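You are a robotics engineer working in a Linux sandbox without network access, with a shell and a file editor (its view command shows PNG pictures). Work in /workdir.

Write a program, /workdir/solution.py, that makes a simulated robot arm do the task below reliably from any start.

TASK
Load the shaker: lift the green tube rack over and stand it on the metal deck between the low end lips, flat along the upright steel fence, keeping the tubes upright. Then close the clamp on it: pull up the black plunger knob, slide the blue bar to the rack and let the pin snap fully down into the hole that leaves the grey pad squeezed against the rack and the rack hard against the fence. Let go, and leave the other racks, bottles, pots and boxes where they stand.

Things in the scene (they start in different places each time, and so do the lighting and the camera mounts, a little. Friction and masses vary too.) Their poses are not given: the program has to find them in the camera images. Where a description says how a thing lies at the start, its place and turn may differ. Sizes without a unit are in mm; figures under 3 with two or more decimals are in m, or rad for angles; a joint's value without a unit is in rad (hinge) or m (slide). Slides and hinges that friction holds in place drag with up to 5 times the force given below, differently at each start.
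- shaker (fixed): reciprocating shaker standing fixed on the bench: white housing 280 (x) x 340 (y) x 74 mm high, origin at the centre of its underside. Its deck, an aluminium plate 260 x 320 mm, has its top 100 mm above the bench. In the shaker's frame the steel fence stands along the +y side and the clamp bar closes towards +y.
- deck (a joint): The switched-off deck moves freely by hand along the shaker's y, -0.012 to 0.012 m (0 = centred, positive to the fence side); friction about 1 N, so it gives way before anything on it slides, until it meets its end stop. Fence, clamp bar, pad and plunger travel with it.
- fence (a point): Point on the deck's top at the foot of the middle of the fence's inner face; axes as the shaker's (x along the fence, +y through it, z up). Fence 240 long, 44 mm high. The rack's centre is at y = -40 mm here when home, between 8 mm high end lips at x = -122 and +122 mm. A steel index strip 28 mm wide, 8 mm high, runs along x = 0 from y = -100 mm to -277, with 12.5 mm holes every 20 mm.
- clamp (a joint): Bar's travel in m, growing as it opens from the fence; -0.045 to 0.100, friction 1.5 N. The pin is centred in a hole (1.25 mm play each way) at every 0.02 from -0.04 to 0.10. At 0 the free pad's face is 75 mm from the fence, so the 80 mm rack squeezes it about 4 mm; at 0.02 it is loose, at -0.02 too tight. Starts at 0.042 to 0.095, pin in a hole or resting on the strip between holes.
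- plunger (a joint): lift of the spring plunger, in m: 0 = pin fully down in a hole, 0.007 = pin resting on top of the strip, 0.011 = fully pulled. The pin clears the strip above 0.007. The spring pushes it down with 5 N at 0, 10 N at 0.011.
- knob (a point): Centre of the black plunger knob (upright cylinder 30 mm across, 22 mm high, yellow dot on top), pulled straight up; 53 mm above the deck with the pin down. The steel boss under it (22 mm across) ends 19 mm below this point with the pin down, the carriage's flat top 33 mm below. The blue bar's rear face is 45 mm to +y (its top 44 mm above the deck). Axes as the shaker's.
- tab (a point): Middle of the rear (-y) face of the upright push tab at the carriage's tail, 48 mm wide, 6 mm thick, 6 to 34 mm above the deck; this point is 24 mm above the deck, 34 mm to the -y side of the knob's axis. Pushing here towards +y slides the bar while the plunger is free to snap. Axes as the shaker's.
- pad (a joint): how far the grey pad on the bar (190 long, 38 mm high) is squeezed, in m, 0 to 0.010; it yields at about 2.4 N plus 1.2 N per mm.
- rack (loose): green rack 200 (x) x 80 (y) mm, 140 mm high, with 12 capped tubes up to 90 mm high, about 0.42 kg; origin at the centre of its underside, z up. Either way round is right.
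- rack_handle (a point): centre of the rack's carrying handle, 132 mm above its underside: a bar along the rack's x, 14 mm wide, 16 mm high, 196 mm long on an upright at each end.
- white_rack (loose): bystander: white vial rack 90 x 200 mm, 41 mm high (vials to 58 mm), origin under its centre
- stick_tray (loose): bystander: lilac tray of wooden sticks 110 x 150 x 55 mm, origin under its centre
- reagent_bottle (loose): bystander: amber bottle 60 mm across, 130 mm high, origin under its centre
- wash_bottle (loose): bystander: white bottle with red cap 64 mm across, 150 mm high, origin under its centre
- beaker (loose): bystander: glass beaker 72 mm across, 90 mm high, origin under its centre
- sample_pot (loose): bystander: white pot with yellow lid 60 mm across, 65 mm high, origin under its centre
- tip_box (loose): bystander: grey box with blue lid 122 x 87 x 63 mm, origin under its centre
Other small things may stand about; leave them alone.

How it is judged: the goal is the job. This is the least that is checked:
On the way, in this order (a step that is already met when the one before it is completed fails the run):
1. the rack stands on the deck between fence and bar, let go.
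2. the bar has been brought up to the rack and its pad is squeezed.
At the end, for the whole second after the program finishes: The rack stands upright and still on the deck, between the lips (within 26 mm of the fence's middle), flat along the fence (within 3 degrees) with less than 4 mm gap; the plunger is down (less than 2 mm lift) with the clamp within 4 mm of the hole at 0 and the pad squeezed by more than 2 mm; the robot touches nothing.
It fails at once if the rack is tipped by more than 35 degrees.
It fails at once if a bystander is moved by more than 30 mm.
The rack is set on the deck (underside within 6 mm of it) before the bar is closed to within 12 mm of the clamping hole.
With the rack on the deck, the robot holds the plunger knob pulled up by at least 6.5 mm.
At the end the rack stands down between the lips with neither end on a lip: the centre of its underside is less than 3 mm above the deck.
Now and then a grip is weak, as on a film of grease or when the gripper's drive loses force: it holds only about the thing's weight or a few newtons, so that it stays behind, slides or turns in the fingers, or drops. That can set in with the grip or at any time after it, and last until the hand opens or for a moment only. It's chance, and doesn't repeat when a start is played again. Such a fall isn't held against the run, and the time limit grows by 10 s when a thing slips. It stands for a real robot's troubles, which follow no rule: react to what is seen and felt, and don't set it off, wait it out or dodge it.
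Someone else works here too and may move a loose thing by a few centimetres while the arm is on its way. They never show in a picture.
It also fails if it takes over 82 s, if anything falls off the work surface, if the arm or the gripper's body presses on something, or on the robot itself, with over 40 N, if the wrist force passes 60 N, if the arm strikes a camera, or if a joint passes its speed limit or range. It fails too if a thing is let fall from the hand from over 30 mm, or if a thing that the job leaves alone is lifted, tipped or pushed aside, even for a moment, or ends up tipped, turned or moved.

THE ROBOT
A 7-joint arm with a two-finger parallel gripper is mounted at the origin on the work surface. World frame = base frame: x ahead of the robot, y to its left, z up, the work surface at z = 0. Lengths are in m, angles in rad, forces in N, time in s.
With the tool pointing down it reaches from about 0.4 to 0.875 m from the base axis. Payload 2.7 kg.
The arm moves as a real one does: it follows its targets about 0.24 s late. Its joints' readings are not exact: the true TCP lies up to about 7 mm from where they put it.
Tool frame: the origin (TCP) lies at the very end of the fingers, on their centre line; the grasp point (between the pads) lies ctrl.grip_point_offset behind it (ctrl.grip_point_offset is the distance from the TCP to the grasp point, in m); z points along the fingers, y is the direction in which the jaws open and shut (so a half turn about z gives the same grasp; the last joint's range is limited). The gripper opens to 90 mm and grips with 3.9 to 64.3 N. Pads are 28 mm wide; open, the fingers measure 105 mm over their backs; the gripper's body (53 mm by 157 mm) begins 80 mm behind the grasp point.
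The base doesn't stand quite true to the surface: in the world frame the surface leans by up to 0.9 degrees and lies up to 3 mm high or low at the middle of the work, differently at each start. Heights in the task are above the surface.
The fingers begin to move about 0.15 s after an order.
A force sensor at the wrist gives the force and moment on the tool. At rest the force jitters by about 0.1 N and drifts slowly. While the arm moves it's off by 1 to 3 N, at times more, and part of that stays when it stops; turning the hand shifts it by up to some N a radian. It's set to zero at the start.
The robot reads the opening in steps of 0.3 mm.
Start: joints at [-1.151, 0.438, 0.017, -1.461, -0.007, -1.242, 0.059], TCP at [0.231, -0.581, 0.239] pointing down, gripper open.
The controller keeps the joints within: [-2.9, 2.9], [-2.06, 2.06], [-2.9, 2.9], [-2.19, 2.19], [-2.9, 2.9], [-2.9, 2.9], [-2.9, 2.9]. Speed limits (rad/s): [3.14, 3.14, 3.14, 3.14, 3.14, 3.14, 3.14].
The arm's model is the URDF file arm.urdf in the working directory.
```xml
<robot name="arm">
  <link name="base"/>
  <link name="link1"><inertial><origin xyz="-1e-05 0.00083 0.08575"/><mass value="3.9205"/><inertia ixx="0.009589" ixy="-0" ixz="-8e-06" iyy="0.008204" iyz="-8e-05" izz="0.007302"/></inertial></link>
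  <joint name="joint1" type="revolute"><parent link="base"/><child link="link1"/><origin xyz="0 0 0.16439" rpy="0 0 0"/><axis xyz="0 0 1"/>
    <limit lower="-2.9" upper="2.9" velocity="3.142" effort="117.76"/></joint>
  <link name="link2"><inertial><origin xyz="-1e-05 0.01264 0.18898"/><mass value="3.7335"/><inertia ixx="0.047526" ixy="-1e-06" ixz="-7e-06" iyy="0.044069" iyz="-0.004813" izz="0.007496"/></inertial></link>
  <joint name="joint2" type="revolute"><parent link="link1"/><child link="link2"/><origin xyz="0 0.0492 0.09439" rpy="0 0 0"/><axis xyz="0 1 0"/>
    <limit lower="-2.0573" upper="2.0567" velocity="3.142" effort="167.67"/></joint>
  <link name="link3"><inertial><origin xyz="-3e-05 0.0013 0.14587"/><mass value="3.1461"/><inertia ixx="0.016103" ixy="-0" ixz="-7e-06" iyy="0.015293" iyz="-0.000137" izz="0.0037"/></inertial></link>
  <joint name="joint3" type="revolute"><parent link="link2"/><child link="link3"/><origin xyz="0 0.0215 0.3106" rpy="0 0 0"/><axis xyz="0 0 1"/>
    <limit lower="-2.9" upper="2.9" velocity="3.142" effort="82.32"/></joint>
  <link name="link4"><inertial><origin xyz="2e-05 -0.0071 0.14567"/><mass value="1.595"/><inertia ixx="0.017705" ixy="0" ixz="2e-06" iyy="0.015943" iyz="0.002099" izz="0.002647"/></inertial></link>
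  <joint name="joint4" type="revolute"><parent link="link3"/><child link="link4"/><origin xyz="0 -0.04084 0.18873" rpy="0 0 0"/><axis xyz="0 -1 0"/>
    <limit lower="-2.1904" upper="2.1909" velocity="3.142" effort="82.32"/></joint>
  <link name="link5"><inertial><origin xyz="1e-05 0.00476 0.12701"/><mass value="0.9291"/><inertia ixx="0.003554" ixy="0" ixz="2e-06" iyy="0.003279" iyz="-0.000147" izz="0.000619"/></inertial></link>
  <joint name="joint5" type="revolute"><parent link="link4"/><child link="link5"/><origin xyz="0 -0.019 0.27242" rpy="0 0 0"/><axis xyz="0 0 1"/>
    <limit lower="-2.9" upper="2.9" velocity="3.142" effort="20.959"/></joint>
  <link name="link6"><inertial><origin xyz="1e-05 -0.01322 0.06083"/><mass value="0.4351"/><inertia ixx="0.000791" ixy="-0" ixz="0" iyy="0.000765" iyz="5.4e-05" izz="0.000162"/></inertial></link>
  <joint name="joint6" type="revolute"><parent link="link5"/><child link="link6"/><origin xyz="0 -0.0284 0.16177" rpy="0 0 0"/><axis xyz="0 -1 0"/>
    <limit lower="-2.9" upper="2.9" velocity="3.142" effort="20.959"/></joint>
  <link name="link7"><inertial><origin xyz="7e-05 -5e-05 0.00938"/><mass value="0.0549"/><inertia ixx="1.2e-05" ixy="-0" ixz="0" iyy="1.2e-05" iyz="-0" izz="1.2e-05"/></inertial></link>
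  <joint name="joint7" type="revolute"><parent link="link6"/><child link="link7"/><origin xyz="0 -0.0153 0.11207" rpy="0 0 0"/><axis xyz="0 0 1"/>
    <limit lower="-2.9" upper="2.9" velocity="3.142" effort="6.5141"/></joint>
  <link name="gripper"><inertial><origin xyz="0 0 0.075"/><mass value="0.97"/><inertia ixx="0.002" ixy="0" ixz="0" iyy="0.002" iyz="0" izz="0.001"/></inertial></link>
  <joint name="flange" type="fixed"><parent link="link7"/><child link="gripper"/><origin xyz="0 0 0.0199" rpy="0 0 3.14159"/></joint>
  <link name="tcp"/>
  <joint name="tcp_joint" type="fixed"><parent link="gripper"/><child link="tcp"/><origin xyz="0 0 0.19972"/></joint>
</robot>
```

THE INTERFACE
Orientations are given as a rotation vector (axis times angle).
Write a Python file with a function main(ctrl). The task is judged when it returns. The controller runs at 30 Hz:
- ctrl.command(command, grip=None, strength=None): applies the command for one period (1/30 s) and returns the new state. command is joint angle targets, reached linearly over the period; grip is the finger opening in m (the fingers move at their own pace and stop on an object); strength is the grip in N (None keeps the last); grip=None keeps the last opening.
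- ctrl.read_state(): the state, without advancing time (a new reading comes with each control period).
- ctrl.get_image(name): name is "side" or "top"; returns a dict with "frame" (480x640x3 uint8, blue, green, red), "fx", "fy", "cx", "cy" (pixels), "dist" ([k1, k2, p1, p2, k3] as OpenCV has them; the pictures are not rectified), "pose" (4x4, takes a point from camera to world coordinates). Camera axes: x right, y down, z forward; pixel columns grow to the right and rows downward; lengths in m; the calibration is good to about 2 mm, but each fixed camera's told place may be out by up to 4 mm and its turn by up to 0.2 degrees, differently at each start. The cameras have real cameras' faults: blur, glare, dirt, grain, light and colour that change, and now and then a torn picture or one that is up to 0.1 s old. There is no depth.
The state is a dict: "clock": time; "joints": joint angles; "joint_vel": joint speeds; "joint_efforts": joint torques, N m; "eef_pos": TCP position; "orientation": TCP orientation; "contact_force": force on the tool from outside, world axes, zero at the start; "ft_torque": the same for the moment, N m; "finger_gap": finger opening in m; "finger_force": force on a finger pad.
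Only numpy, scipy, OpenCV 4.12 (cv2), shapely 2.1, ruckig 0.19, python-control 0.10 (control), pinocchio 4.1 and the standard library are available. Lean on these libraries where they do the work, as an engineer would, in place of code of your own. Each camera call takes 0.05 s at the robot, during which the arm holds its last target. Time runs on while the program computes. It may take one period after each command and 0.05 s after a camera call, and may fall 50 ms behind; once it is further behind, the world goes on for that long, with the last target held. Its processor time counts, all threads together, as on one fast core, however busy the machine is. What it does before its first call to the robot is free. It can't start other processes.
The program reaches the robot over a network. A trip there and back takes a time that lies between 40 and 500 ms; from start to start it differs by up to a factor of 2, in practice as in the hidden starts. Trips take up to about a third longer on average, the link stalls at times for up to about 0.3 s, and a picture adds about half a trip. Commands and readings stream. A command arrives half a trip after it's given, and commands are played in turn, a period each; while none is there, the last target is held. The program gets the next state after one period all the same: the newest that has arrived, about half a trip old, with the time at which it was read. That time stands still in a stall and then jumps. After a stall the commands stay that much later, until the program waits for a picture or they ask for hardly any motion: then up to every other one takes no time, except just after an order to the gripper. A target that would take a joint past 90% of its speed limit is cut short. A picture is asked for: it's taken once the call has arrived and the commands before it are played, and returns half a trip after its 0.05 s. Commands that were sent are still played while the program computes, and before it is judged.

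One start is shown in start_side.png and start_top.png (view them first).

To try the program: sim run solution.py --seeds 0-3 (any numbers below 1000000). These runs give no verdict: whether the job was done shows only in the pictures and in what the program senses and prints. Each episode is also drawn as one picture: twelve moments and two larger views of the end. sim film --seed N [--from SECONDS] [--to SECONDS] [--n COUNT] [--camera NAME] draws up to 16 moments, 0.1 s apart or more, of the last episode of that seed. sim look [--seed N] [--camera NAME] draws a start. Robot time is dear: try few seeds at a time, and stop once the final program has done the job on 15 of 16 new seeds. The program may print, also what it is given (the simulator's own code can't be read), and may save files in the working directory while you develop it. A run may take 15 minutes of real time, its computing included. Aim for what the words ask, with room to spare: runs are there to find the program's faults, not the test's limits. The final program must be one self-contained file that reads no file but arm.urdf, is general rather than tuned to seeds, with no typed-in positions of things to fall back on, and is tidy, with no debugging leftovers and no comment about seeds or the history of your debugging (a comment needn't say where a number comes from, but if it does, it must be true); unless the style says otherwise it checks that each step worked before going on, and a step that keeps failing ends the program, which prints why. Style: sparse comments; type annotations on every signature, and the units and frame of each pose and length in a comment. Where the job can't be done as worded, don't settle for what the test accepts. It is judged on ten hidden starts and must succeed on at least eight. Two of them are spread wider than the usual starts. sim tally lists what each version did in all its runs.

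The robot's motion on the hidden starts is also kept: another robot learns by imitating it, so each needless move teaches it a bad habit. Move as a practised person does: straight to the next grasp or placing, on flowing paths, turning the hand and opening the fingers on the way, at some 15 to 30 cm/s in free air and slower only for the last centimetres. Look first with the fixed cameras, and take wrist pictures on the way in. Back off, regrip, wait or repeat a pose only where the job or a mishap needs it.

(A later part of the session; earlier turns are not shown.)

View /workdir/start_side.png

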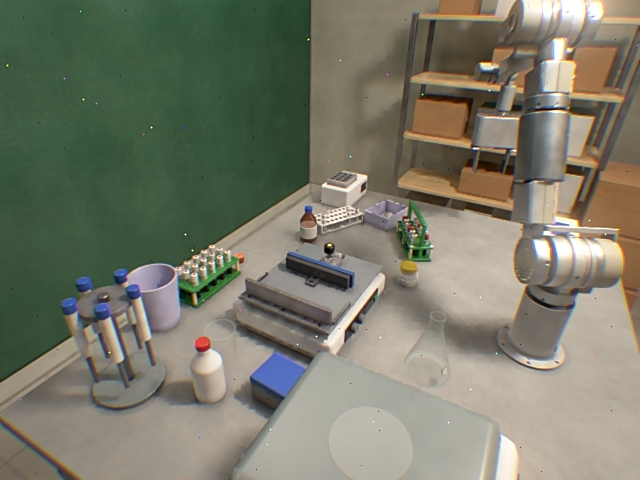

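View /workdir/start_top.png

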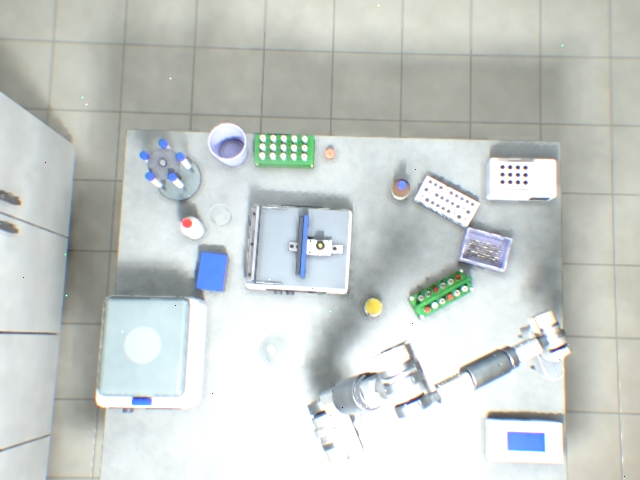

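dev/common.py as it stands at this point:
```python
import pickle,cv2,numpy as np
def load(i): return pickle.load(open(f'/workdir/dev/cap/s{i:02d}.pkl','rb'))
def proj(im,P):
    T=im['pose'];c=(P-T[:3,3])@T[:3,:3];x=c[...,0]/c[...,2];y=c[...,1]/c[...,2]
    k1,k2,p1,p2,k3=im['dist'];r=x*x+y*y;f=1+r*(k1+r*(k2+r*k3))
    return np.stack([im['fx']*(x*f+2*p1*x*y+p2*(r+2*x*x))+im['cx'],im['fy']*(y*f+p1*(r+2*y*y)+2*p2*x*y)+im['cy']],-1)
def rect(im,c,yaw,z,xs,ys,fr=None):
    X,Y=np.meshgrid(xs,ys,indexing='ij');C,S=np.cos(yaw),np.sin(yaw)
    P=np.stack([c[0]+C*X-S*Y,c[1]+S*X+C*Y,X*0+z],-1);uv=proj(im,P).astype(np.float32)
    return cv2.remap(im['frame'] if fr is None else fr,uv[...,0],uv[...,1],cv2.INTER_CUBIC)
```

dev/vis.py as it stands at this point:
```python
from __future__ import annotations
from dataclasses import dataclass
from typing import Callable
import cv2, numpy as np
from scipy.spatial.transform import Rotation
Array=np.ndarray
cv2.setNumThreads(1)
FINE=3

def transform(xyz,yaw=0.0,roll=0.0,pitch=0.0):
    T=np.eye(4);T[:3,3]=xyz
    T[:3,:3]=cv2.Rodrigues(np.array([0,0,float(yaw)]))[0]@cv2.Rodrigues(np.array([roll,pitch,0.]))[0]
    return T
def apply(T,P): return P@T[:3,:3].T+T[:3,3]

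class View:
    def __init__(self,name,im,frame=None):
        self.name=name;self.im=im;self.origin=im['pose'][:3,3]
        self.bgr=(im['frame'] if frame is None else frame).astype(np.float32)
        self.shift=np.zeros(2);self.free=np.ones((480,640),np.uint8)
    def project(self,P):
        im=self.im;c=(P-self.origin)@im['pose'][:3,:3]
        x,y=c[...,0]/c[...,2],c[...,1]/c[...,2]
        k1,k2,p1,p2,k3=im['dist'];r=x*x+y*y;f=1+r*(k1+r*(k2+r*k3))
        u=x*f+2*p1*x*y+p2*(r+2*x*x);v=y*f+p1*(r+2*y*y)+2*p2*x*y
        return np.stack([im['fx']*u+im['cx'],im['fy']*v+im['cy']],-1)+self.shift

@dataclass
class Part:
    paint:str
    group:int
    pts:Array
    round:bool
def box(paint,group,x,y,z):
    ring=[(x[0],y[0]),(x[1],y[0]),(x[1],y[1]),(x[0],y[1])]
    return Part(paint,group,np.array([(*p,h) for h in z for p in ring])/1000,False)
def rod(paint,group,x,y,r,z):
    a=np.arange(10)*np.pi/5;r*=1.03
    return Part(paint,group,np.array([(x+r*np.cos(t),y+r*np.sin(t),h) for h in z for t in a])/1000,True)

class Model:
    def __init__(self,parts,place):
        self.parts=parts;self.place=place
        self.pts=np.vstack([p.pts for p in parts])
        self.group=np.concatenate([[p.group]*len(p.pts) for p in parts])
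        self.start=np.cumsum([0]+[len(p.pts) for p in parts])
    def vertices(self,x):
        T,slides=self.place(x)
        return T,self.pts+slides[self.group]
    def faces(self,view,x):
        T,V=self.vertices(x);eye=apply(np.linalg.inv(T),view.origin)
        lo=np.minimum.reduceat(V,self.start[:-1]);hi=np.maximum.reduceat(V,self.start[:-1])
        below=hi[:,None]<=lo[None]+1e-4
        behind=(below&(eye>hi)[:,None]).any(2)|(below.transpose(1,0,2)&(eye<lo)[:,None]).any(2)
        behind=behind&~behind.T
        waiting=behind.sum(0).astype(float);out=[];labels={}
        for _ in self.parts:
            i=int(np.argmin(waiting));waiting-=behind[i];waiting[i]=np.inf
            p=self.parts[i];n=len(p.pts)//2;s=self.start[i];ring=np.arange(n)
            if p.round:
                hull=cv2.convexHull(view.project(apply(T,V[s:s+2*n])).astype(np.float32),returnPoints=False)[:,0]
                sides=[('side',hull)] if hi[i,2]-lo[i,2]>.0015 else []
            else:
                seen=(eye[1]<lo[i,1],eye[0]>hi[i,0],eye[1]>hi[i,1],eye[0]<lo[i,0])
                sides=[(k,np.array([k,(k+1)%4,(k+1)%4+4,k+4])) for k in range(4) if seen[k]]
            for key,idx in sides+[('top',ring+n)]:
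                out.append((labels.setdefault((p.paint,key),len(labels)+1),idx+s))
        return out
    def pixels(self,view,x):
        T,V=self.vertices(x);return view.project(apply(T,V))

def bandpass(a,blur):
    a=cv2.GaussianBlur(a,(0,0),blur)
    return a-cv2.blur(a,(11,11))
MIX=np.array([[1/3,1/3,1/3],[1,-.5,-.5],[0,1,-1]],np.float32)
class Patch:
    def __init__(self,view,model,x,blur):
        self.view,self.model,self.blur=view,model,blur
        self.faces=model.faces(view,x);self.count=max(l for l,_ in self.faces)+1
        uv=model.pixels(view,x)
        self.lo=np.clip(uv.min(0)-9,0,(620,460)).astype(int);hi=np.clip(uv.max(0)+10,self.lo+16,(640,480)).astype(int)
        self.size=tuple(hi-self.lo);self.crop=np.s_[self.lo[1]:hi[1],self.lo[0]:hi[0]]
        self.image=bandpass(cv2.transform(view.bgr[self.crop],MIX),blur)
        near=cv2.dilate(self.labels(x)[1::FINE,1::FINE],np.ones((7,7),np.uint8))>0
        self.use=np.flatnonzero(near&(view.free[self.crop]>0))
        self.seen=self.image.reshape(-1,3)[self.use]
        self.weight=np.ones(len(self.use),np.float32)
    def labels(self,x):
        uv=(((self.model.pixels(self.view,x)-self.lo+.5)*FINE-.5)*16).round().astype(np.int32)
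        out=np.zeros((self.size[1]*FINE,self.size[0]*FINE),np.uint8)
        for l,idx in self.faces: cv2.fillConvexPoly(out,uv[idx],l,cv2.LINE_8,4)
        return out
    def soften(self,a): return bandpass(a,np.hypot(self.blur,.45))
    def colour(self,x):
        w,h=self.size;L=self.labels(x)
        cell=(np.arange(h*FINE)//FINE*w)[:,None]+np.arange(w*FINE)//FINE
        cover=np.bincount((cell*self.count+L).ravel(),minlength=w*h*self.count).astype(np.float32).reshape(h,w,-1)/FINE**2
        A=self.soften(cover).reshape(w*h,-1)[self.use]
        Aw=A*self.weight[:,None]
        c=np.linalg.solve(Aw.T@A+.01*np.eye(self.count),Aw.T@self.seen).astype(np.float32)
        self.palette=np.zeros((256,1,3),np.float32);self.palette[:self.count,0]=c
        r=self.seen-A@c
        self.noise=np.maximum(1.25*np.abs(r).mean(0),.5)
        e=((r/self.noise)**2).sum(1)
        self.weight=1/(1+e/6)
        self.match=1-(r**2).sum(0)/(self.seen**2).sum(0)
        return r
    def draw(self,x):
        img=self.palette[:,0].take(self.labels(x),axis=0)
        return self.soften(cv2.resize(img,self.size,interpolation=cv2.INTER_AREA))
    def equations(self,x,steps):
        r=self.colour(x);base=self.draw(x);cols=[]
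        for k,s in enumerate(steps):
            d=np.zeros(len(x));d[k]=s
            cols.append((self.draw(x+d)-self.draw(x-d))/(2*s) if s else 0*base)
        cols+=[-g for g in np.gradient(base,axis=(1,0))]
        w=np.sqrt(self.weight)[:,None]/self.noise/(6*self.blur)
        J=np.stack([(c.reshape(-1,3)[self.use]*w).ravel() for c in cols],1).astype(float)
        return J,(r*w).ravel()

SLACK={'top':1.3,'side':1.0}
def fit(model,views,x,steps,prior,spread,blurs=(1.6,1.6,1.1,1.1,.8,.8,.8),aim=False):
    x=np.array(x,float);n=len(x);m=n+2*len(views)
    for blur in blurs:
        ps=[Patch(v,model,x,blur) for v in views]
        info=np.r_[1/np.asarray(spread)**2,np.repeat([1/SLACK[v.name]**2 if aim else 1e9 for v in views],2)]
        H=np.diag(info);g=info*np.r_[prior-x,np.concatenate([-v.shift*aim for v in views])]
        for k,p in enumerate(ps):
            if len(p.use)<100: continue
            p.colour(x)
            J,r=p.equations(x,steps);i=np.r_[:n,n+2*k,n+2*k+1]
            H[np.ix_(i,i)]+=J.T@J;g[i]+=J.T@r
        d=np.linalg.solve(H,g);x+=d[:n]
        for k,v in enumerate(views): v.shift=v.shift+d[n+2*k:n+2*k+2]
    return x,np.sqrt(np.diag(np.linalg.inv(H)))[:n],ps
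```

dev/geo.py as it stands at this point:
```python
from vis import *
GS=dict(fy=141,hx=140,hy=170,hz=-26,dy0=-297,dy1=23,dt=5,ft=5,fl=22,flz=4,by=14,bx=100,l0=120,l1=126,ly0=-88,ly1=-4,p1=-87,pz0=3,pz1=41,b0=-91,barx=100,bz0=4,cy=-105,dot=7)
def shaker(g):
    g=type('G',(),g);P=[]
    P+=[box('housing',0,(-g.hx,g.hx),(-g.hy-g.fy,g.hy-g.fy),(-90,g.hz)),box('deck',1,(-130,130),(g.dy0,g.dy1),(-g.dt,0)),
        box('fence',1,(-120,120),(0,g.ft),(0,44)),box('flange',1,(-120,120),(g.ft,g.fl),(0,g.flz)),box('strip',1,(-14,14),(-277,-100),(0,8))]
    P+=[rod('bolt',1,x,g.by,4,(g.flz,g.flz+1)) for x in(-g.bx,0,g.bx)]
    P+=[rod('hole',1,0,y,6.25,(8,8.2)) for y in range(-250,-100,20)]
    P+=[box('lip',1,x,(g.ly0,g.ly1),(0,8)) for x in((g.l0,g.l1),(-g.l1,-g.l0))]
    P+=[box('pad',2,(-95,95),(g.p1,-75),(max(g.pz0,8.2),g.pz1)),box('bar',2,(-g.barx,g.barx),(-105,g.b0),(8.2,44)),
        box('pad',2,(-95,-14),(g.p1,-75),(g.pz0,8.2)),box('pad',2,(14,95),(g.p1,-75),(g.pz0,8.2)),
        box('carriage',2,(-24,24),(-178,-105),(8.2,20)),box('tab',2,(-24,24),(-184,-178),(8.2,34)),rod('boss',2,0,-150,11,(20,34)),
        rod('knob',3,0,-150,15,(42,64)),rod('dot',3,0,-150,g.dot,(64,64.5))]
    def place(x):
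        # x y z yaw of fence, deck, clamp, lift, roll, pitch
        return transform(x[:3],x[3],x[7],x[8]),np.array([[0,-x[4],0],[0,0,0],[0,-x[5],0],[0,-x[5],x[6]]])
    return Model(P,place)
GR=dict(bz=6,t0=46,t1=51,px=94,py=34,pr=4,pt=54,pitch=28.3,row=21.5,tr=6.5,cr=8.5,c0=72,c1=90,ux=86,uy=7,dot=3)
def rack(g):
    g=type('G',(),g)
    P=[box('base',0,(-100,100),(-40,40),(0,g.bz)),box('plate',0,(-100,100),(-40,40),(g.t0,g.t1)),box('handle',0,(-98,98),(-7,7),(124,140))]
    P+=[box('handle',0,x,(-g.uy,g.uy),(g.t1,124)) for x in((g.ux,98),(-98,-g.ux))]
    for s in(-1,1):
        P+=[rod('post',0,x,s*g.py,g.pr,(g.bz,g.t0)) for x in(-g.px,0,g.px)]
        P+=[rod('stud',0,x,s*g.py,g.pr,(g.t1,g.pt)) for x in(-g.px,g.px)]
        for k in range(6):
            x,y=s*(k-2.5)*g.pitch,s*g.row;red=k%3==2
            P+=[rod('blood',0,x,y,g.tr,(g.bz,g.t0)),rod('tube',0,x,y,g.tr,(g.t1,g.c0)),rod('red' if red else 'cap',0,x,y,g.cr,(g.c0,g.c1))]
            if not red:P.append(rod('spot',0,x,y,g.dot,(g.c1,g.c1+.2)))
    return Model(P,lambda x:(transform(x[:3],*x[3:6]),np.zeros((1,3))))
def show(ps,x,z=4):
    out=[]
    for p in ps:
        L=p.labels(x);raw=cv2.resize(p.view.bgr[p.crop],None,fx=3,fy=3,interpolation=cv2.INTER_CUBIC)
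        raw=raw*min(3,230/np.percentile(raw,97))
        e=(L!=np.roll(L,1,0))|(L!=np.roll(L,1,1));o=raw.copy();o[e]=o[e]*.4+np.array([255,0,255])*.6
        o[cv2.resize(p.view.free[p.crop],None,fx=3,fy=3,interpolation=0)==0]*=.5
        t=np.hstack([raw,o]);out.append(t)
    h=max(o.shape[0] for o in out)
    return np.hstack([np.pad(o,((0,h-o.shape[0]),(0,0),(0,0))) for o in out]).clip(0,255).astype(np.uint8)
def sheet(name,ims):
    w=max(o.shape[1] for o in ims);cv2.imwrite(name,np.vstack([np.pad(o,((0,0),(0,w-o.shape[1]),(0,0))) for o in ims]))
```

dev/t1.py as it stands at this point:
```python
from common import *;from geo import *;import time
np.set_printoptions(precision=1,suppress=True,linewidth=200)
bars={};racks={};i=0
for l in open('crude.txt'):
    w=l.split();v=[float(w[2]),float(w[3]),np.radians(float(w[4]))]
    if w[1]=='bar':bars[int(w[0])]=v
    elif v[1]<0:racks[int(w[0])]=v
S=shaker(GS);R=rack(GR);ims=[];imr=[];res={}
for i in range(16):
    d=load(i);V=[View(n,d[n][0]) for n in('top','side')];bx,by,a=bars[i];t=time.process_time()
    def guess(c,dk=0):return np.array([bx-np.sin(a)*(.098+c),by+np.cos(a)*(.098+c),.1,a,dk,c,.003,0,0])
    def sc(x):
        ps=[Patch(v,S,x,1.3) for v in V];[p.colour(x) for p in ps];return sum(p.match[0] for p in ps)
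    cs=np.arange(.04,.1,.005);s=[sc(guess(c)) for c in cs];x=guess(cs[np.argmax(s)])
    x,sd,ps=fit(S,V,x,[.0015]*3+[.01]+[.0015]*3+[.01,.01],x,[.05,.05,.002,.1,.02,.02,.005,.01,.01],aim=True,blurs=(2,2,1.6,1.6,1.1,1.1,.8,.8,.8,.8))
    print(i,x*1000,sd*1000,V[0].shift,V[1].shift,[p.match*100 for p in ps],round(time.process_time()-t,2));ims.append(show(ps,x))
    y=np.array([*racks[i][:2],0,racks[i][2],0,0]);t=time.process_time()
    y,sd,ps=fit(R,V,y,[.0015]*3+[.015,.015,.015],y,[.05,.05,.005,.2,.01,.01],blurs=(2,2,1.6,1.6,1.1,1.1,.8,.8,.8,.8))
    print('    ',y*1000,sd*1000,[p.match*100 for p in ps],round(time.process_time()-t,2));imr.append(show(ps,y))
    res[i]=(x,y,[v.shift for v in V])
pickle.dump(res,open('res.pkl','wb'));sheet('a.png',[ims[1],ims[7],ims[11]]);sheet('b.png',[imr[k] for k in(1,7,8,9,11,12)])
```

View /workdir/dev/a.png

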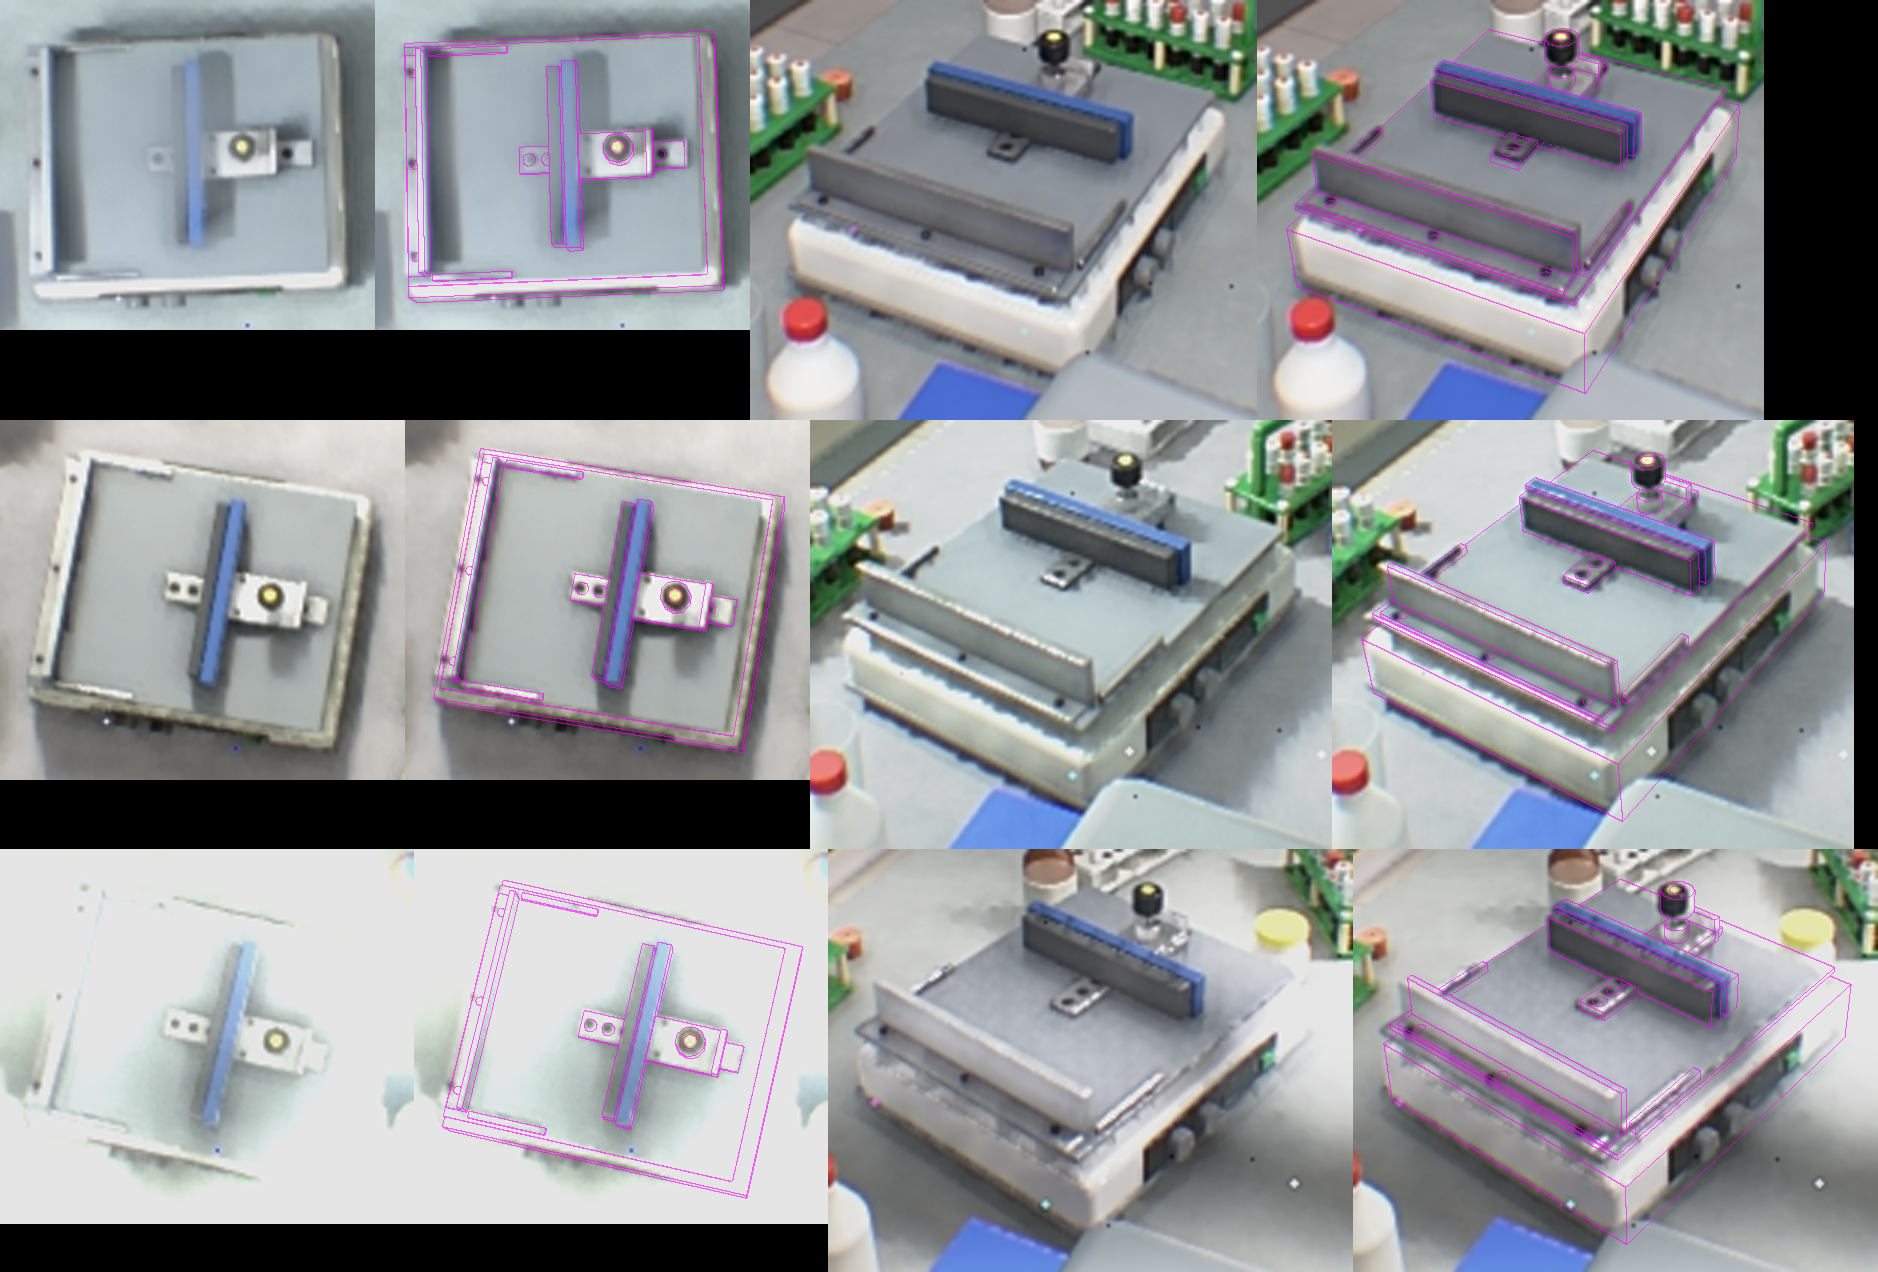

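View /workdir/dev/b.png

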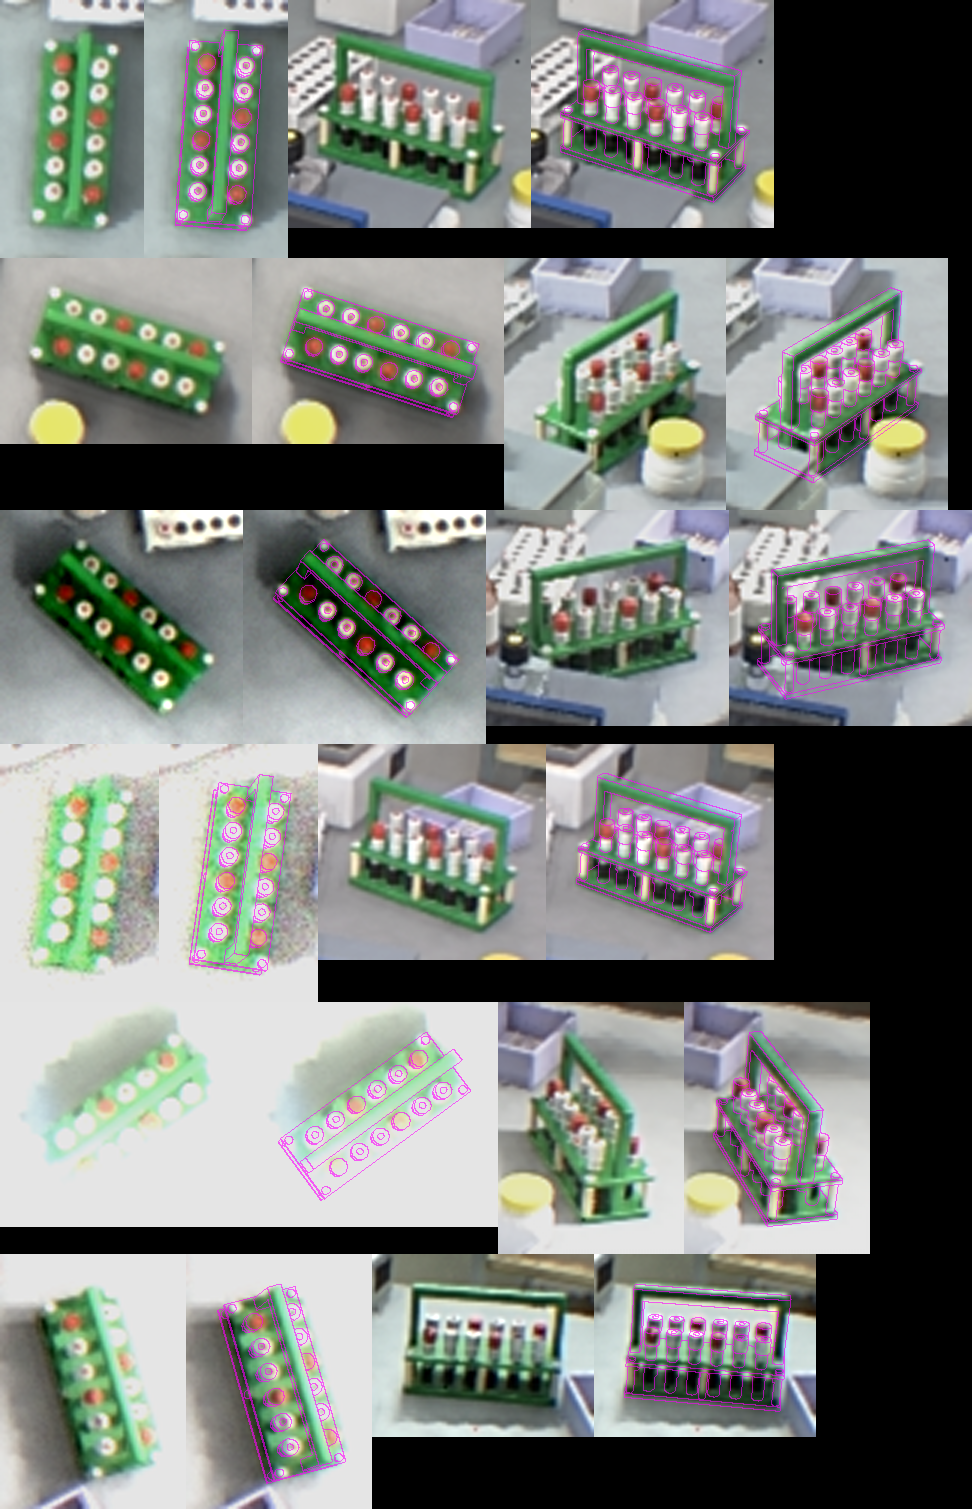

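```bash
cd /workdir/dev; cat > t2.py <<'E'
from common import *;from geo import *
res=pickle.load(open('res.pkl','rb'));rows=[]
def plane(v,T,P):
    uv=v.project(apply(T,P/1000)).astype(np.float32);o=cv2.remap(v.bgr,uv[...,0],uv[...,1],cv2.INTER_CUBIC);return o*220/np.percentile(o,97)
for i in(1,2,3,4,7,10,13):
    d=load(i);x,y,sh=res[i];V=[View(n,d[n][0],np.mean([f['frame'] for f in d[n]],0)) for n in('top','side')]
    for v,s in zip(V,sh):v.shift=s
    T=transform(x[:3],x[3])
    Y,Z=np.meshgrid(np.arange(-340,60,.5),np.arange(0,-110,-.5))
    a=plane(V[1],T,np.stack([Y*0-140,Y,Z],-1))
    Y,X=np.meshgrid(np.arange(-340,60,.5),np.arange(-70,-180,-.5))
    b=plane(V[0],T,np.stack([X,Y,X*0-35],-1));r=np.hstack([a,b]).clip(0,255).astype(np.uint8)
    for u in range(80,1600,200):r[:8,u]=(0,0,255)
    cv2.putText(r,f'{x[4]*1000:.1f}',(5,20),0,.6,(0,0,255));rows.append(r)
cv2.imwrite('a.png',np.vstack(rows))
E
python t2.py
```

View /workdir/dev/a.png

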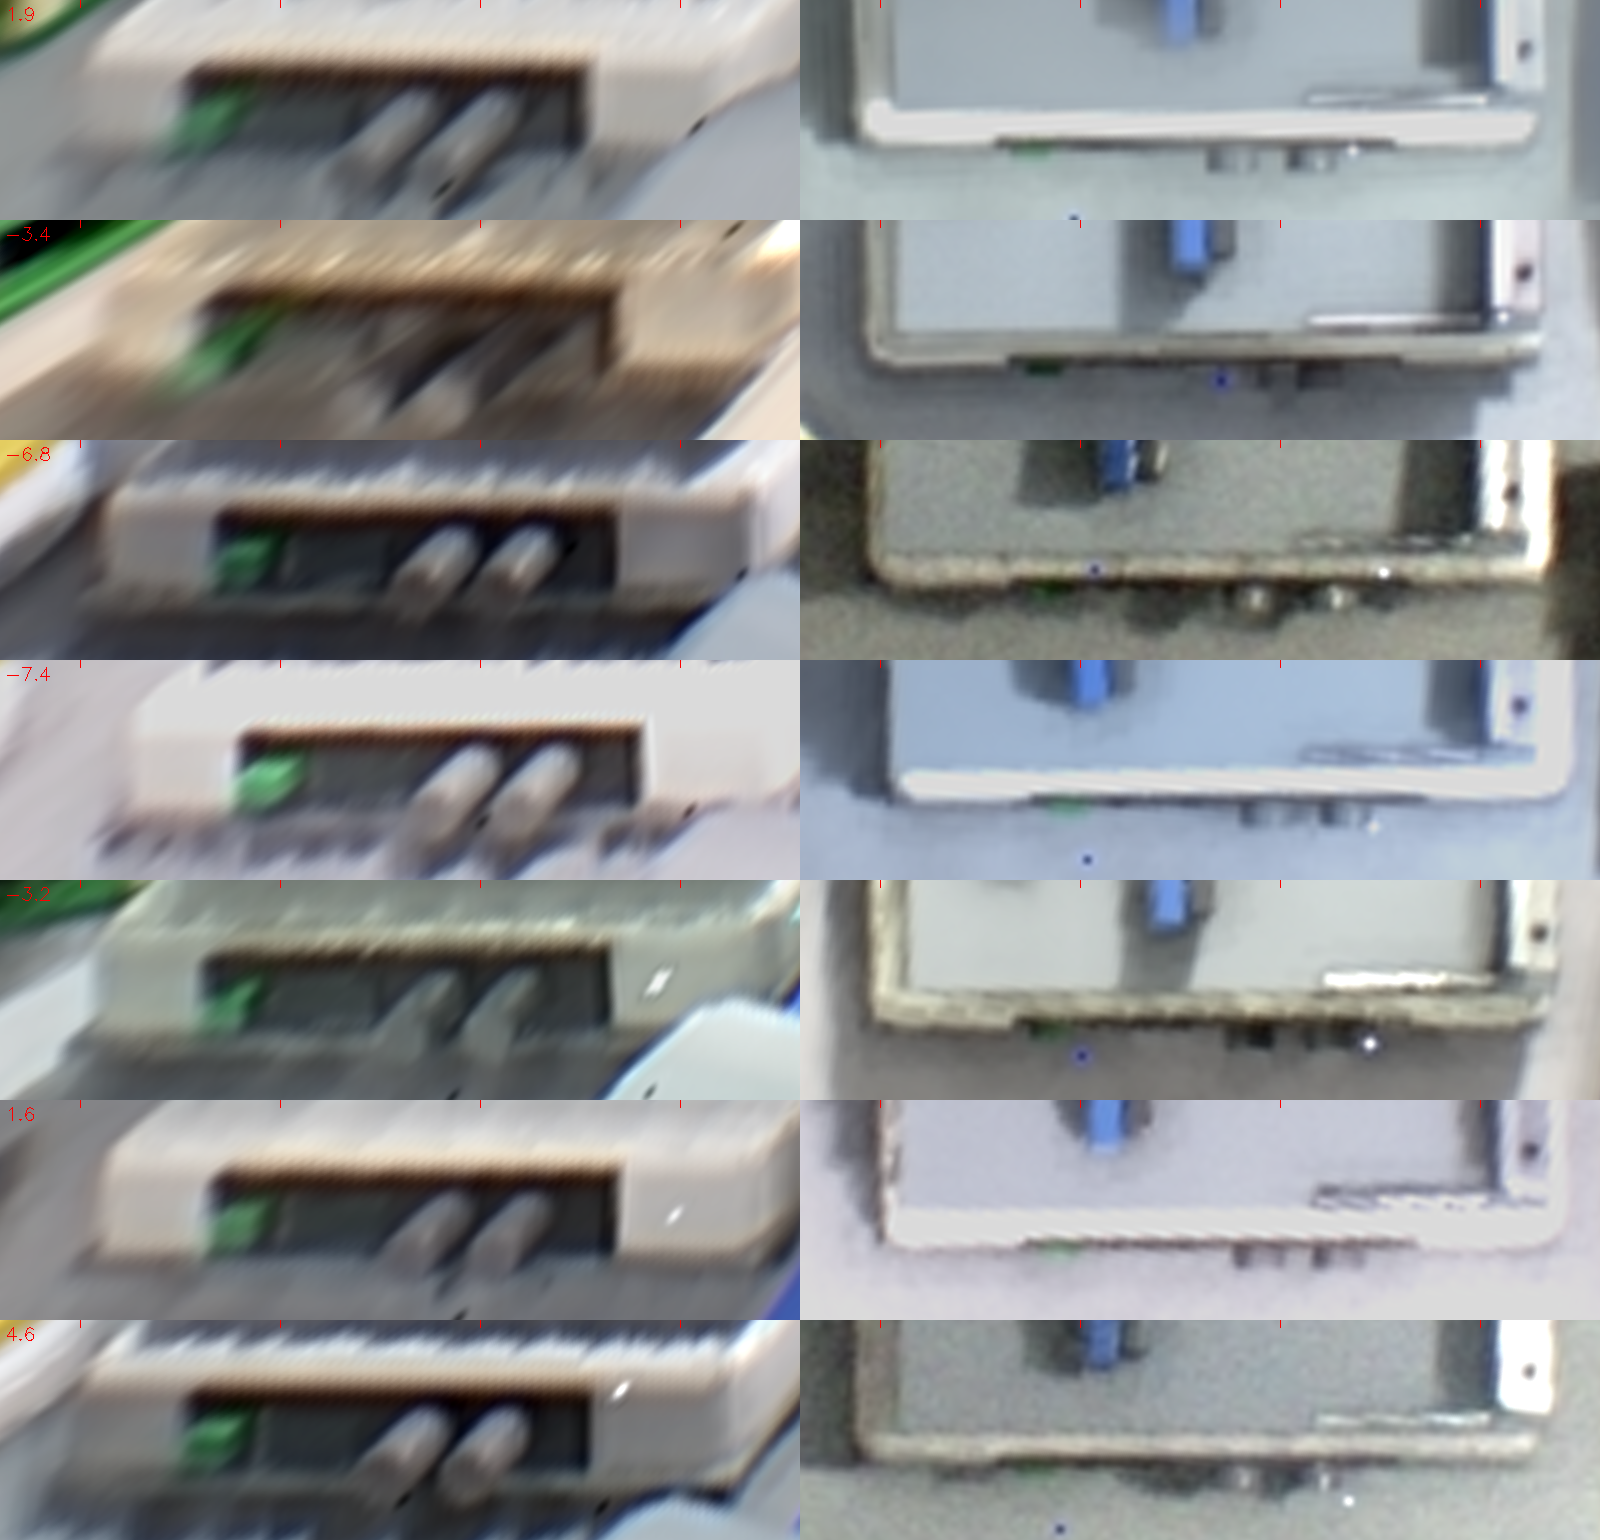

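```bash
cd /workdir/dev; python - <<'E'
s=open('vis.py').read()
s=s[:s.index('def bandpass')]+'''def bandpass(a,blur):
    a=cv2.GaussianBlur(a,(2*int(2*blur+.5)+1,)*2,blur)
    return a-cv2.blur(a,(9,9))
MIX=np.array([[1/3,1/3,1/3],[1,-.5,-.5],[0,1,-1]],np.float32)
class Patch:
    def __init__(self,view,model,x,blur):
        self.view,self.model,self.blur=view,model,blur
        self.faces=model.faces(view,x);self.count=max(l for l,_ in self.faces)+1
        uv=model.pixels(view,x)
        self.lo=np.clip(uv.min(0)-6,0,(620,460)).astype(int);hi=np.clip(uv.max(0)+7,self.lo+16,(640,480)).astype(int)
        self.size=tuple(hi-self.lo);self.crop=np.s_[self.lo[1]:hi[1],self.lo[0]:hi[0]]
        L=self.labels(x);k=np.ones((7,7),np.uint8);mid=L[1::FINE,1::FINE]
        self.use=np.flatnonzero((cv2.morphologyEx(mid,cv2.MORPH_GRADIENT,k)>0)&(view.free[self.crop]>0))
        self.seen=self.pick(bandpass(cv2.transform(view.bgr[self.crop],MIX),blur))
        self.match=np.zeros(3)
        if len(self.use)>=100:self.colour(L)
    def pick(self,a): return a.reshape(self.size[0]*self.size[1],-1).take(self.use,axis=0)
    def labels(self,x):
        uv=(((self.model.pixels(self.view,x)-self.lo+.5)*FINE-.5)*16).round().astype(np.int32)
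        out=np.zeros((self.size[1]*FINE,self.size[0]*FINE),np.uint8)
        for l,idx in self.faces: cv2.fillConvexPoly(out,uv[idx],l,cv2.LINE_8,4)
        return out
    def soften(self,a): return bandpass(a,np.hypot(self.blur,.45))
    def colour(self,L):
        w,h=self.size;cover=np.zeros((self.count,h,w),np.float32)
        for l in range(1,self.count):
            m=(L==l).view(np.uint8);u,v,du,dv=cv2.boundingRect(m)
            if not du: continue
            u0,v0,u1,v1=max(u//FINE-8,0),max(v//FINE-8,0),min((u+du)//FINE+9,w),min((v+dv)//FINE+9,h)
            c=cv2.resize(m[v0*FINE:v1*FINE,u0*FINE:u1*FINE]*255,(u1-u0,v1-v0),interpolation=cv2.INTER_AREA)
            cover[l,v0:v1,u0:u1]=self.soften(c.astype(np.float32)/255)
        A=cover.reshape(self.count,-1).take(self.use,axis=1);self.weight=np.ones(len(self.use),np.float32)
        for _ in range(2):
            Aw=A*self.weight
            c=np.linalg.solve(Aw@A.T+.02*np.eye(self.count),Aw@self.seen).astype(np.float32)
            r=self.seen-A.T@c
            self.noise=np.maximum(1.25*np.abs(r).mean(0),.5)
            self.weight=1/(1+((r/self.noise)**2).sum(1)/6)
        self.match=1-(r**2).sum(0)/((self.seen**2).sum(0)+1)
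        self.gain=np.maximum(np.abs(c).max(0),1)/127
        self.palette=np.zeros((256,1,3),np.uint8);self.palette[:self.count,0]=(c/self.gain+128).round()
    def draw(self,x):
        img=cv2.resize(cv2.applyColorMap(self.labels(x),self.palette),self.size,interpolation=cv2.INTER_AREA)
        return self.soften(img.astype(np.float32))
    def linearise(self,x,steps):
        base=self.draw(x);self.scale=np.sqrt(self.weight)[:,None]/self.noise/(6*self.blur)
        cols=[(self.draw(x+d)-self.draw(x-d))/(2*d.sum()) if d.any() else 0*base for d in np.diag(steps)]
        cols+=[-g for g in np.gradient(base,axis=(1,0))]
        w=self.gain*self.scale
        self.J=np.stack([(self.pick(c)*w).ravel() for c in cols]).astype(float)
    def residual(self,x): return ((self.seen-self.pick(self.draw(x))*self.gain)*self.scale).ravel()

SLACK={'top':1.3,'side':1.0}
def fit(model,views,x,steps,prior,spread,blurs=(1.8,1.1,.8),aim=False):
    x=np.array(x,float);n=len(x)
    info=np.r_[1/np.asarray(spread)**2,np.repeat([1/SLACK[v.name]**2 if aim else 1e9 for v in views],2)]
    for blur in blurs:
        ps=[Patch(v,model,x,blur) for v in views];H=np.diag(info)
        live=[(p,np.r_[:n,n+2*k,n+2*k+1]) for k,p in enumerate(ps) if len(p.use)>=100]
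        for p,i in live:
            p.linearise(x,steps);H[np.ix_(i,i)]+=p.J@p.J.T
        for _ in range(3):
            g=info*np.r_[prior-x,np.concatenate([-v.shift*aim for v in views])]
            for p,i in live: g[i]+=p.J@p.residual(x)
            d=np.linalg.solve(H,g);x+=d[:n]
            for k,v in enumerate(views): v.shift=v.shift+d[n+2*k:n+2*k+2]
    return x,np.sqrt(np.diag(np.linalg.inv(H)))[:n],ps
'''
open('vis.py','w').write(s)
s=open('geo.py').read()
s=s.replace("fy=141,hx=140,hy=170,hz=-26,","fy=135,hx=140,hy=168,hz=-30,hb=-86,pz=-40,pb=-80,pl=100,sw=-82,sz=-62,d1=19,d2=58,dz=-60,dx=155,")
s=s.replace("(-90,g.hz)),","""(g.hb,g.hz)),box('panel',0,(-141,-140.5),(-g.pl-g.fy,g.pl-g.fy),(g.pb,g.pz)),
        box('switch',0,(-146,-141),(g.sw-10-g.fy,g.sw+10-g.fy),(g.sz-7,g.sz+7)),*[box('dial',0,(-g.dx,-141),(y-11-g.fy,y+11-g.fy),(g.dz-11,g.dz+11)) for y in(g.d1,g.d2)],""")
s+='''
import json,os
if os.path.exists('/workdir/dev/geo.json'):
    _j=json.load(open('/workdir/dev/geo.json'));GS.update(_j['S']);GR.update(_j['R'])
def flexible(make,G,keys,n):
    m=make(G);D=np.array([make({**G,k:G[k]+1}).pts-m.pts for k in keys])
    def vertices(x):
        T,s=m.place(x);return T,m.pts+s[m.group]+np.tensordot(x[n:],D,1)
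    m.vertices=vertices;return m
'''
open('geo.py','w').write(s)
E
cat > cal.py <<'E'
from common import *;from geo import *;import geo,multiprocessing as mp,json
np.set_printoptions(precision=1,suppress=True,linewidth=200)
res=pickle.load(open('res.pkl','rb'))
KS=[k for k in GS if k not in('cy','bz0','hx','pz0')];KR=[k for k in GR if k not in('c1',)]
def one(a):
    i,gs,gr,(x,y,sh)=a;d=load(i);V=[View(n,d[n][0],np.mean([f['frame'] for f in d[n]],0)) for n in('top','side')]
    for v,s in zip(V,sh):v.shift=s
    k=len(KS);X=np.r_[x,np.zeros(k)];pr=X.copy();pr[2]=.1;pr[7:9]=0
    X,sd,ps=fit(flexible(shaker,gs,KS,9),V,X,[.0015]*3+[.01]+[.0015]*3+[.01,.01]+[1.5]*k,pr,[.05,.05,.002,.1,.02,.02,.005,.006,.006]+[2]*k,aim=True,blurs=(1.5,1,.8))
    k=len(KR);Y=np.r_[y,np.zeros(k)];pr=Y.copy();pr[2]=0;pr[4:6]=0
    Y,sd,ps=fit(flexible(rack,gr,KR,6),V,Y,[.0015]*3+[.015]*3+[1.5]*k,pr,[.05,.05,.005,.2,.01,.01]+[2]*k,blurs=(1,.8))
    return X,Y,[v.shift for v in V]
for it in range(5):
    o=mp.Pool(4).map(one,[(i,GS,GR,res[i]) for i in range(16)])
    for G,K,j,n in((GS,KS,0,9),(GR,KR,1,6)):
        D=np.array([r[j][n:] for r in o])
        for k,v in zip(K,np.median(D,0)):G[k]=round(float(G[k]+v),1)
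    res={i:(r[0][:9],r[1][:6],r[2]) for i,r in enumerate(o)}
print(GS,GR);json.dump({'S':GS,'R':GR},open('geo.json','w'));pickle.dump(res,open('res.pkl','wb'))
E
export OPENBLAS_NUM_THREADS=1; time python cal.py
sed -i 's/,blurs=(2,2,1.6,1.6,1.1,1.1,.8,.8,.8,.8)//; s/\[p.colour(x) for p in ps\];//; s/\[p.match\*100 for p in ps\]/np.array([p.match*100 for p in ps]).ravel()/g' t1.py; python t1.py
```

```text
{'fy': 135.0, 'hx': 140, 'hy': 168.4, 'hz': -23.6, 'hb': -85.7, 'pz': -37.4, 'pb': -81.3, 'pl': 99.9, 'sw': -82.8, 'sz': -58.7, 'd1': 18.0, 'd2': 57.1, 'dz': -59.7, 'dx': 152.9, 'dy0': -296.1, 'dy1': 25.4, 'dt': 10.5, 'ft': 6.6, 'fl': 23.3, 'flz': 3.2, 'by': 12.7, 'bx': 99.1, 'l0': 121.6, 'l1': 128.0, 'ly0': -87.7, 'ly1': -2.2, 'p1': -85.9, 'pz0': 3, 'pz1': 41.8, 'b0': -90.7, 'barx': 99.3, 'bz0': 4, 'cy': -105, 'dot': 7.9} {'bz': 12.0, 't0': 48.4, 't1': 54.8, 'px': 94.6, 'py': 34.3, 'pr': 5.7, 'pt': 58.6, 'pitch': 28.0, 'row': 21.0, 'tr': 9.0, 'cr': 9.4, 'c0': 72.1, 'c1': 90, 'ux': 86.3, 'uy': 4.8, 'dot': 2.9}
0 [531.2 290.5  95.9 223.   -1.9  50.3   6.3 -14.4  14.1] [0.4 0.4 0.5 0.9 0.3 0.2 1.  1.7 1.7] [-0.5  1.3] [ 1.3 -0.5] [69.3 93.4 86.4 60.1 51.5 45.3] 1.52
     [  544.3  -283.5     1.2 -1470.4    -3.5     5.8] [0.4 0.5 0.5 2.7 3.8 5.2] [80.9 49.6 82.4 50.9 48.2 76.9] 0.29
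1 [586.4 284.   97.2  31.1   1.8  55.6   6.2  -2.6   3.4] [0.4 0.4 0.5 1.2 0.4 0.2 0.8 1.8 1.7] [-1.  1.] [1.5 0.2] [65.7 81.5 69.5 38.8 60.6 35.3] 1.43
     [ 585.6 -192.5   -1.6  -83.1    5.1    6.5] [0.3 0.4 0.3 2.7 3.7 3.2] [87.1 62.7 86.9 58.7 68.8 81.7] 0.37
2 [527.  232.7  97.9  41.5  -0.2  45.9   4.3   5.4  -1.5] [0.4 0.4 0.4 1.1 0.4 0.2 0.8 2.  2. ] [ 0.2 -0.3] [ 0.  -0.8] [64.2 92.3 82.3 40.2 43.3 28.6] 1.37
     [  476.9  -278.8    -3.4 -1298.2     9.9    -0.8] [0.3 0.3 0.6 2.1 3.  4.3] [81.6 56.7 93.6 40.2 61.1 78.9] 0.34
3 [ 582.   241.4  101.8 -204.5   -2.1   88.6    3.7    0.4    2.6] [0.4 0.5 0.4 1.2 0.3 0.2 0.6 1.5 2. ] [0.1 0.4] [0.8 0.8] [62.2 78.  58.4 41.7 62.  62.8] 1.61
     [ 547.2 -325.2   -2.  -224.1    2.7   -6. ] [0.3 0.4 0.3 2.8 4.2 3.7] [88.4 51.6 83.  51.  60.4 83.1] 0.34
4 [ 591.   254.6  101.  -107.4   -2.    97.2    5.4    4.3    5. ] [0.4 0.4 0.5 1.1 0.4 0.2 0.7 1.3 1.7] [-1.3  0.7] [-0.2  0.8] [58.7 80.7 73.2 49.5 70.1 51.6] 1.42
     [  506.3  -386.6    -1.4 -1510.      8.6     8.9] [0.4 0.5 0.5 2.4 3.7 5. ] [91.1 55.1 78.7 53.6 34.5 76.9] 0.34
5 [ 612.1  251.3   97.2 -213.    -0.8   70.7    5.6   -4.3   11.9] [0.4 0.5 0.5 1.  0.4 0.2 1.  2.  1.9] [-0.8  0. ] [-0.7 -0.3] [67.6 92.  88.1 33.1 58.3 46.6] 1.46
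     [ 552.7 -400.3   -2.4 -551.6    7.4    6.3] [0.4 0.5 0.4 3.7 4.7 4.6] [63.7 56.6 75.4 48.1 27.6 73.2] 0.36
6 [576.7 240.2  98.3 -60.4   1.8  50.9   7.3   4.2   4.8] [0.4 0.5 0.5 1.1 0.4 0.2 0.6 1.8 1.5] [-0.4  1.8] [ 1.2 -0. ] [66.2 86.4 69.5 58.4 66.7 64.6] 1.36
     [  429.3  -216.     -0.3 -1162.3    -2.1     3.2] [0.3 0.4 0.5 2.4 3.1 4.1] [83.6 43.5 89.3 50.8 36.9 78.2] 0.36
7 [ 583.5  274.6   99.3 -135.7   -1.8   65.1    6.5   -4.5   -1.4] [0.4 0.5 0.6 1.  0.4 0.2 0.9 1.7 1.8] [ 0.4 -0.5] [-0.9 -0.5] [71.8 91.1 86.6 34.9 55.4 40.8] 1.48
     [ 462.  -190.4   -1.7 1284.5   -4.5  -17.6] [0.3 0.4 0.4 2.1 3.4 4. ] [86.1 48.5 95.  54.3 29.  75.2] 0.34
8 [533.4 268.4  99.4 143.3  -3.8  71.2   7.5  -2.7   9.1] [0.4 0.5 0.7 1.2 0.6 0.2 0.9 1.9 1.9] [-0.9  0.8] [0.6 0.6] [63.9 81.8 69.6 51.3 59.4 31.1] 1.45
     [ 569.4 -206.2   -1.7  862.2    6.2    1.6] [0.4 0.5 0.4 4.  4.4 4.4] [69.1 39.6 61.5 27.3 37.6 72.4] 0.33
9 [574.9 202.7  99.  135.6  -1.2  43.2   0.   -4.7  12.9] [0.6 0.5 0.7 1.7 0.7 0.4 1.  1.6 2. ] [-0.6 -0. ] [0.  0.5] [48.6 70.6 64.5 37.2 77.8 58.5] 1.29
     [ 574.4 -367.9   -3.4 -180.7    2.9    8.6] [0.3 0.4 0.3 3.3 4.5 3.9] [74.  74.7 71.9 61.  49.3 82.2] 0.28
10 [ 612.6  231.5  100.2 -178.7   -1.1   96.2    5.8   -0.4   16.3] [0.4 0.4 0.5 0.9 0.4 0.2 0.5 1.3 1.6] [-0.5  0.4] [-0.2  0.7] [64.1 91.8 85.4 55.5 76.5 57.4] 1.52
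     [ 441.8 -425.5    0.  -145.7   12.5    8.7] [0.4 0.5 0.4 3.9 4.9 4.3] [68.1 63.3 61.5 60.5 33.2 67.4] 0.35
11 [ 561.   252.5  100.9 -230.5    1.4   72.2    3.2   -1.3    1. ] [0.5 0.6 0.6 1.4 0.6 0.3 1.4 2.3 2.2] [-0.3  0.5] [-0.1  0.5] [63.3 87.9 64.5 25.4 39.9 30.4] 1.5
     [ 407.6 -275.8    0.  -955.9   -5.6    7.5] [0.4 0.6 0.5 4.  4.6 4.6] [26.3 40.7 33.8 53.5 27.4 73.9] 0.38
12 [ 568.   289.    95.9 -161.9   -1.6   89.5    6.2   -6.     0.1] [0.4 0.4 0.6 1.  0.3 0.2 0.9 1.3 1.9] [-0.6 -0.3] [-0.3 -0.8] [63.7 90.3 80.9 59.6 43.1 39.7] 1.7
     [ 512.4 -449.8    0.1  272.9   -1.7  -11. ] [0.5 0.6 0.4 5.2 5.5 4.5] [38.3 51.2 40.4 56.2 37.4 75.8] 0.36
13 [ 608.   281.3   97.4 -118.8    4.1   95.8    5.8    3.4   13.5] [0.5 0.5 0.6 1.2 0.3 0.2 0.9 1.5 1.9] [-0.1  1.2] [ 1.9 -0.2] [67.2 83.2 54.  39.8 64.  50.2] 1.79
     [ 434.5 -209.3   -1.1 -445.3    1.2    8.6] [0.3 0.4 0.4 2.9 3.9 4. ] [76.7 51.4 90.9 46.8 33.7 57.5] 0.42
14 [552.  243.7  96.8 181.2  -2.4  74.8   7.4  -0.3  -4.6] [0.5 0.4 0.6 1.1 0.5 0.2 1.  1.4 1.8] [-0.2  0.1] [-0.3 -1.2] [62.7 89.9 81.5 64.1 52.9 53.3] 1.58
     [ 417.9 -379.6   -2.1 1051.9   -9.2   -0.9] [0.4 0.4 0.4 2.8 3.9 4. ] [80.4 46.6 86.4 56.5 20.3 72.4] 0.37
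15 [ 596.2  266.6   95.6 -229.6   -0.    95.1    6.     8.7    5.3] [0.4 0.4 0.6 1.  0.4 0.2 0.8 1.4 1.7] [-0.8 -0.3] [-0.4 -1. ] [72.9 90.3 76.7 65.6 45.8 54.2] 1.45
     [ 461.4 -246.8   -6.   560.6    2.7   -3. ] [0.5 0.5 0.4 4.  5.1 4.6] [57.5 47.5 79.4 36.1 22.1 72.9] 0.41

real	1m4.032s
user	3m36.679s
sys	0m16.511s
```

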